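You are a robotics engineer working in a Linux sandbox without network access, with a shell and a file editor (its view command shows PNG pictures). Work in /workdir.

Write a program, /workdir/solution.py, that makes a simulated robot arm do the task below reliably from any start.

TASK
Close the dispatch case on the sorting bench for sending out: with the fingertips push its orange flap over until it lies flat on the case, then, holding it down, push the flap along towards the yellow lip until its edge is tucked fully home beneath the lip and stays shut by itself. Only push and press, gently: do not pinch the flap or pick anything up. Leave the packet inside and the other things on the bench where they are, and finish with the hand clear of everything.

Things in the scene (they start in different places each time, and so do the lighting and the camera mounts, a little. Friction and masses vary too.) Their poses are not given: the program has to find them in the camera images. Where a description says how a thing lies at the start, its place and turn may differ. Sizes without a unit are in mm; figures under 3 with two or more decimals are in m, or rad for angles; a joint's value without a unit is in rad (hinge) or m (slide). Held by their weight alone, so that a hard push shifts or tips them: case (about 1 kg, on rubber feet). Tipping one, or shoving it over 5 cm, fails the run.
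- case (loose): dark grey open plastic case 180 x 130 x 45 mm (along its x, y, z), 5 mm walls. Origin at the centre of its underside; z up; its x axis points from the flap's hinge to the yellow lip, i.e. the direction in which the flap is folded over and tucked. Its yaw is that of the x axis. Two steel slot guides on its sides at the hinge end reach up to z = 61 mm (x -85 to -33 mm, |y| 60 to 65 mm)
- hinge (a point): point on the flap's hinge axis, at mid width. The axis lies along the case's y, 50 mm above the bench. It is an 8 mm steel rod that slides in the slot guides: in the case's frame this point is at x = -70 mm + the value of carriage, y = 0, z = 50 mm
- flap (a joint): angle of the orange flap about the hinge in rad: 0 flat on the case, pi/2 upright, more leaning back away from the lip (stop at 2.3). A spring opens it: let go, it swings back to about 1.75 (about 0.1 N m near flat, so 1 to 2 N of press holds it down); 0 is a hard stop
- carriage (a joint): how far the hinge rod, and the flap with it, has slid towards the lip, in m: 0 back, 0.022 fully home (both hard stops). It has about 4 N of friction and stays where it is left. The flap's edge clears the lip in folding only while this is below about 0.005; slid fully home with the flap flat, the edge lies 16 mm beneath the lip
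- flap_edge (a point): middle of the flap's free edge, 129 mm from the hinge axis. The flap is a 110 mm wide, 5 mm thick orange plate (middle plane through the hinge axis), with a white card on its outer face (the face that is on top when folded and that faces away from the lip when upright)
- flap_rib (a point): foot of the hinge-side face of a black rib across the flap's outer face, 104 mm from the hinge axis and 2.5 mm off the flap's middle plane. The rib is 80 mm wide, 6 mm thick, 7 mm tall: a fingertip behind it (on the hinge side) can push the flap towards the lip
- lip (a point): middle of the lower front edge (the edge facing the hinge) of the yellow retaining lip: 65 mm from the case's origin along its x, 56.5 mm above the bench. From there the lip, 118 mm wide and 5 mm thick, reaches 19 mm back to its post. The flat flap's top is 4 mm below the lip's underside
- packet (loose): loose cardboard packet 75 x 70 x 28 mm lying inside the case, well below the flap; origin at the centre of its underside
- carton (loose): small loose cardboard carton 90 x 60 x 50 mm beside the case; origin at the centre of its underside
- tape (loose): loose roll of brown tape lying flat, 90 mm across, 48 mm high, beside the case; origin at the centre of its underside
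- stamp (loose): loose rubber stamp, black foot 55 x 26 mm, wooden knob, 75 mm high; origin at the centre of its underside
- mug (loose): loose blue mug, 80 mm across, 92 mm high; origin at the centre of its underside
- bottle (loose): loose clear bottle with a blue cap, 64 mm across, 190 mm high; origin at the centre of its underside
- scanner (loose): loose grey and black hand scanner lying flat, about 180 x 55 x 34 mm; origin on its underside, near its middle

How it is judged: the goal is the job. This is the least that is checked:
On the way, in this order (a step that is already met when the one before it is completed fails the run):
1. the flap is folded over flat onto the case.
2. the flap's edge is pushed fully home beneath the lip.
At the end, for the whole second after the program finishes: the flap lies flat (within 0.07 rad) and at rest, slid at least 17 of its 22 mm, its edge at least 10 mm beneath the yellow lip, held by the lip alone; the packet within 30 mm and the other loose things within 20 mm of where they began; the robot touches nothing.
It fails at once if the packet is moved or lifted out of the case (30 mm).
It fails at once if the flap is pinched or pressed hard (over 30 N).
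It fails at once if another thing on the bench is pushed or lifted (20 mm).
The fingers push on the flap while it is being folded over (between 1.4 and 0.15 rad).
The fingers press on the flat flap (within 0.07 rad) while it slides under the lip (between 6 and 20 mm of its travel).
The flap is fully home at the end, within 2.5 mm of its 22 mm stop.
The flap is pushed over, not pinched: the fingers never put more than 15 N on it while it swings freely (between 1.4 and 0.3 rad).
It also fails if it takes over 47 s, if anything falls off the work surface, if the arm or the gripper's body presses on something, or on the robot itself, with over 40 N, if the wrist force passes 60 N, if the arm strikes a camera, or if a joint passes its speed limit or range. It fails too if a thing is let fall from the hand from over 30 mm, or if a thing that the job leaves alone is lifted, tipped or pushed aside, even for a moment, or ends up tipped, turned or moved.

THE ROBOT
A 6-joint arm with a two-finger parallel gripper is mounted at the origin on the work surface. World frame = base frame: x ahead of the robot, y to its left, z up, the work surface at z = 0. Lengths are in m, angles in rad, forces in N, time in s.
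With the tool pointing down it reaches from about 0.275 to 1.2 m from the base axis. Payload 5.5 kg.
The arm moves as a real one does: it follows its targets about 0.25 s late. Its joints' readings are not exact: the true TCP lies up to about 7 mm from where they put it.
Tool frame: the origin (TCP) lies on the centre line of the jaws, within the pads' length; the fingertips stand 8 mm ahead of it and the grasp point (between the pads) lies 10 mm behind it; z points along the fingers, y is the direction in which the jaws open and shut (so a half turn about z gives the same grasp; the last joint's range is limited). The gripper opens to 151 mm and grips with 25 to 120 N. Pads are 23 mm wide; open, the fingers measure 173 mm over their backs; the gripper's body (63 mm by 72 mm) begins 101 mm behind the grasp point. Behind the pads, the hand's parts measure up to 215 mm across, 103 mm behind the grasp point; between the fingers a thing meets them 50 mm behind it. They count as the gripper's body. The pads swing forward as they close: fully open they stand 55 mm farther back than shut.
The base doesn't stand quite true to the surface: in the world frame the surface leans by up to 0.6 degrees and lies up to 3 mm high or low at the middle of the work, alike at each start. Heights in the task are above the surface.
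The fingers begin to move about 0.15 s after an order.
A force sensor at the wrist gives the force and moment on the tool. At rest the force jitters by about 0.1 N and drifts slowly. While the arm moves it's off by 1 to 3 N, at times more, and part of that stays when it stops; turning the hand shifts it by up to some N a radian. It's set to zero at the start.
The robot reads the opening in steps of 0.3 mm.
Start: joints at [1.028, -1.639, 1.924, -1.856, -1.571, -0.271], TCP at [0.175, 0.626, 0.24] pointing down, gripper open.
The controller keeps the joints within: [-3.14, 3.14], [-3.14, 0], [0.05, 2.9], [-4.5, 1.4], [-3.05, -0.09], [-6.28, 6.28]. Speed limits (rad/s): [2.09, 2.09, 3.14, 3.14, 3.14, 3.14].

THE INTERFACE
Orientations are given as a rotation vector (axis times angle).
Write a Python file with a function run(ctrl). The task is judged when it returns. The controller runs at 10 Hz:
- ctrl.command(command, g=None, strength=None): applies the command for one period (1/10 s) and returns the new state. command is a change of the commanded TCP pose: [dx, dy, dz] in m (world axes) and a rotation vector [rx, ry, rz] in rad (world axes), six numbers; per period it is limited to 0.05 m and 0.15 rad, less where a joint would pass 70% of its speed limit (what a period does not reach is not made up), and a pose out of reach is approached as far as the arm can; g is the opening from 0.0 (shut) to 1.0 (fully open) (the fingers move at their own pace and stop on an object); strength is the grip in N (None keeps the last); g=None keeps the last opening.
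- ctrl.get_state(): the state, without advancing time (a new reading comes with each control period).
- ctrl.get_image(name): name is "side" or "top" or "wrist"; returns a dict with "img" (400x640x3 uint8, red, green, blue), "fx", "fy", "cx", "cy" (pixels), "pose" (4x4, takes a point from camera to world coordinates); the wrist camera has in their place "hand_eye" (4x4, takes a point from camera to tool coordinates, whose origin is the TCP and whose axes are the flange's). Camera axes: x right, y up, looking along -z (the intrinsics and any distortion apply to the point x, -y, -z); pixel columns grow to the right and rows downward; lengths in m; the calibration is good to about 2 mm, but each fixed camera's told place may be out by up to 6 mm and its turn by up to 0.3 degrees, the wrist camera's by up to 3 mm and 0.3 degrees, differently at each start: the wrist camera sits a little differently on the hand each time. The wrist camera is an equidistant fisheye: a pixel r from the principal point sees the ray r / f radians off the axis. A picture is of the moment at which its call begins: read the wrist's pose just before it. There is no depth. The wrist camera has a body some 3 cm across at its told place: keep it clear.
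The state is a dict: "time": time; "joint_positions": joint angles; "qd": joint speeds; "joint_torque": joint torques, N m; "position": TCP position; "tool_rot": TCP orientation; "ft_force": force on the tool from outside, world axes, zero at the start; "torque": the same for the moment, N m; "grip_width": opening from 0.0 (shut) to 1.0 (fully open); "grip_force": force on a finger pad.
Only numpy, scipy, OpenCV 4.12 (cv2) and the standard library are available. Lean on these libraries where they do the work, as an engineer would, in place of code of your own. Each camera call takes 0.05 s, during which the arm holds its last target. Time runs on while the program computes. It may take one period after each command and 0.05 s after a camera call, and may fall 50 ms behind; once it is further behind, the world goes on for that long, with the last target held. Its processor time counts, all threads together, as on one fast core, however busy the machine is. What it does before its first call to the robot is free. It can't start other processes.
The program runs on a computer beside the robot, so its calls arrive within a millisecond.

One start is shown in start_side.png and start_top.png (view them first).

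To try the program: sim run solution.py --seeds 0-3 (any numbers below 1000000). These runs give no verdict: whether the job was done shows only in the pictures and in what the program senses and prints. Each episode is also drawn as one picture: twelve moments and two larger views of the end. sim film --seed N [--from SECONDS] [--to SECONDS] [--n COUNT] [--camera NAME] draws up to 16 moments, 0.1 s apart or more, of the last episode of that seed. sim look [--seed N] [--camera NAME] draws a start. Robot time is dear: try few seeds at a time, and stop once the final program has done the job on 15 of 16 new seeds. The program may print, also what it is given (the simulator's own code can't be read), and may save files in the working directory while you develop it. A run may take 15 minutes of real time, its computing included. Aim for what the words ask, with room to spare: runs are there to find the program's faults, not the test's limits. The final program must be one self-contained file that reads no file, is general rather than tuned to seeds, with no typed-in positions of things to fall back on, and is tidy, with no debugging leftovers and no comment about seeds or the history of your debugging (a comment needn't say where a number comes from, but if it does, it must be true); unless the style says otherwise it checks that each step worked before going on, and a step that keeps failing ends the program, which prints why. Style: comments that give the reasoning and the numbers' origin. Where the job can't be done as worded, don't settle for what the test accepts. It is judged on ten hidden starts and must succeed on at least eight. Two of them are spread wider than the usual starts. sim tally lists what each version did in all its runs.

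View /workdir/start_side.png

View /workdir/start_top.png

```bash
cd /workdir; ls -la; sim --help; sim run --help; sim look --help; sim film --help; nproc; python3 -c "import cv2,scipy,numpy;print(cv2.__version__,scipy.__version__,numpy.__version__)"
```

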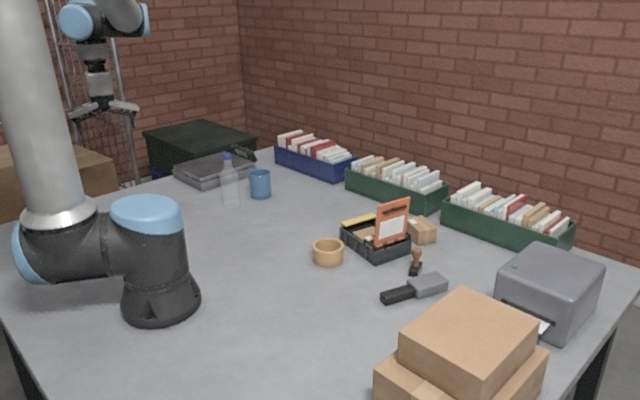

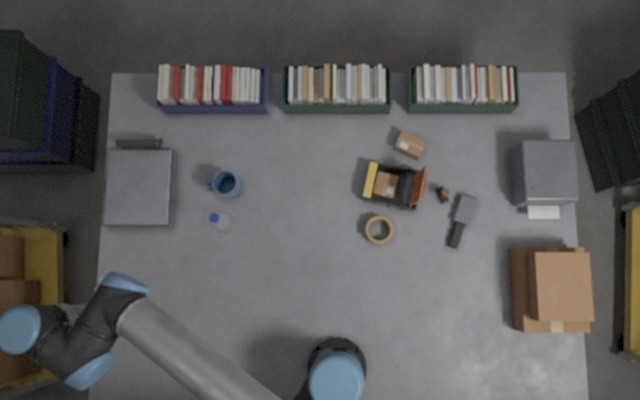

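```text
total 644
drwxr-xr-x  3 agent agent   4096 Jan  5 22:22 .
drwxr-xr-x 23 root  root    4096 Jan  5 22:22 ..
drwxr-xr-x  2 agent agent   4096 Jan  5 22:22 pics
-rw-r--r--  1 agent agent 329921 Jan  1  1970 start_side.png
-rw-r--r--  1 agent agent 312685 Jan  1  1970 start_top.png
usage: sim [-h] {run,look,film,tally} ...

positional arguments:
  {run,look,film,tally}

options:
  -h, --help            show this help message and exit
usage: sim run [-h] [--seeds SEEDS] [--film] program

positional arguments:
  program

options:
  -h, --help     show this help message and exit
  --seeds SEEDS
  --film
usage: sim look [-h] [--seed SEED] [--camera CAMERA]

options:
  -h, --help       show this help message and exit
  --seed SEED
  --camera CAMERA
usage: sim film [-h] [--seed SEED] [--from START] [--to STOP] [--n N]
                [--camera CAMERA]

options:
  -h, --help       show this help message and exit
  --seed SEED
  --from START
  --to STOP
  --n N
  --camera CAMERA
4
4.12.0 1.16.1 2.3.5
```

```bash
cd /workdir; for s in 0 1 2 3 4 5 6 7 8 9 10 11; do sim look --seed $s --camera top; done; sim look --seed 0 --camera wrist; ls pics; sim tally
```

```text
picture: /workdir/pics/look_1.png
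picture: /workdir/pics/look_2.png
picture: /workdir/pics/look_3.png
picture: /workdir/pics/look_4.png
picture: /workdir/pics/look_5.png
picture: /workdir/pics/look_6.png
picture: /workdir/pics/look_7.png
picture: /workdir/pics/look_8.png
picture: /workdir/pics/look_9.png
picture: /workdir/pics/look_10.png
picture: /workdir/pics/look_11.png
picture: /workdir/pics/look_12.png
picture: /workdir/pics/look_13.png
look_1.png
look_10.png
look_11.png
look_12.png
look_13.png
look_2.png
look_3.png
look_4.png
look_5.png
look_6.png
look_7.png
look_8.png
look_9.png
no runs yet
```

```bash
cd /workdir; python3 -c "
import cv2,numpy as np
ims=[cv2.imread(f'pics/look_{i}.png') for i in range(1,13)]
print(ims[0].shape)
ims=[cv2.resize(i[50:320,130:560],None,fx=1.3,fy=1.3) for i in ims]
cv2.imwrite('m.png',np.vstack([np.hstack(ims[i:i+3]) for i in range(0,12,3)]))"
```

View /workdir/m.png

View /workdir/pics/look_13.png

```text
(400, 640, 3)
```

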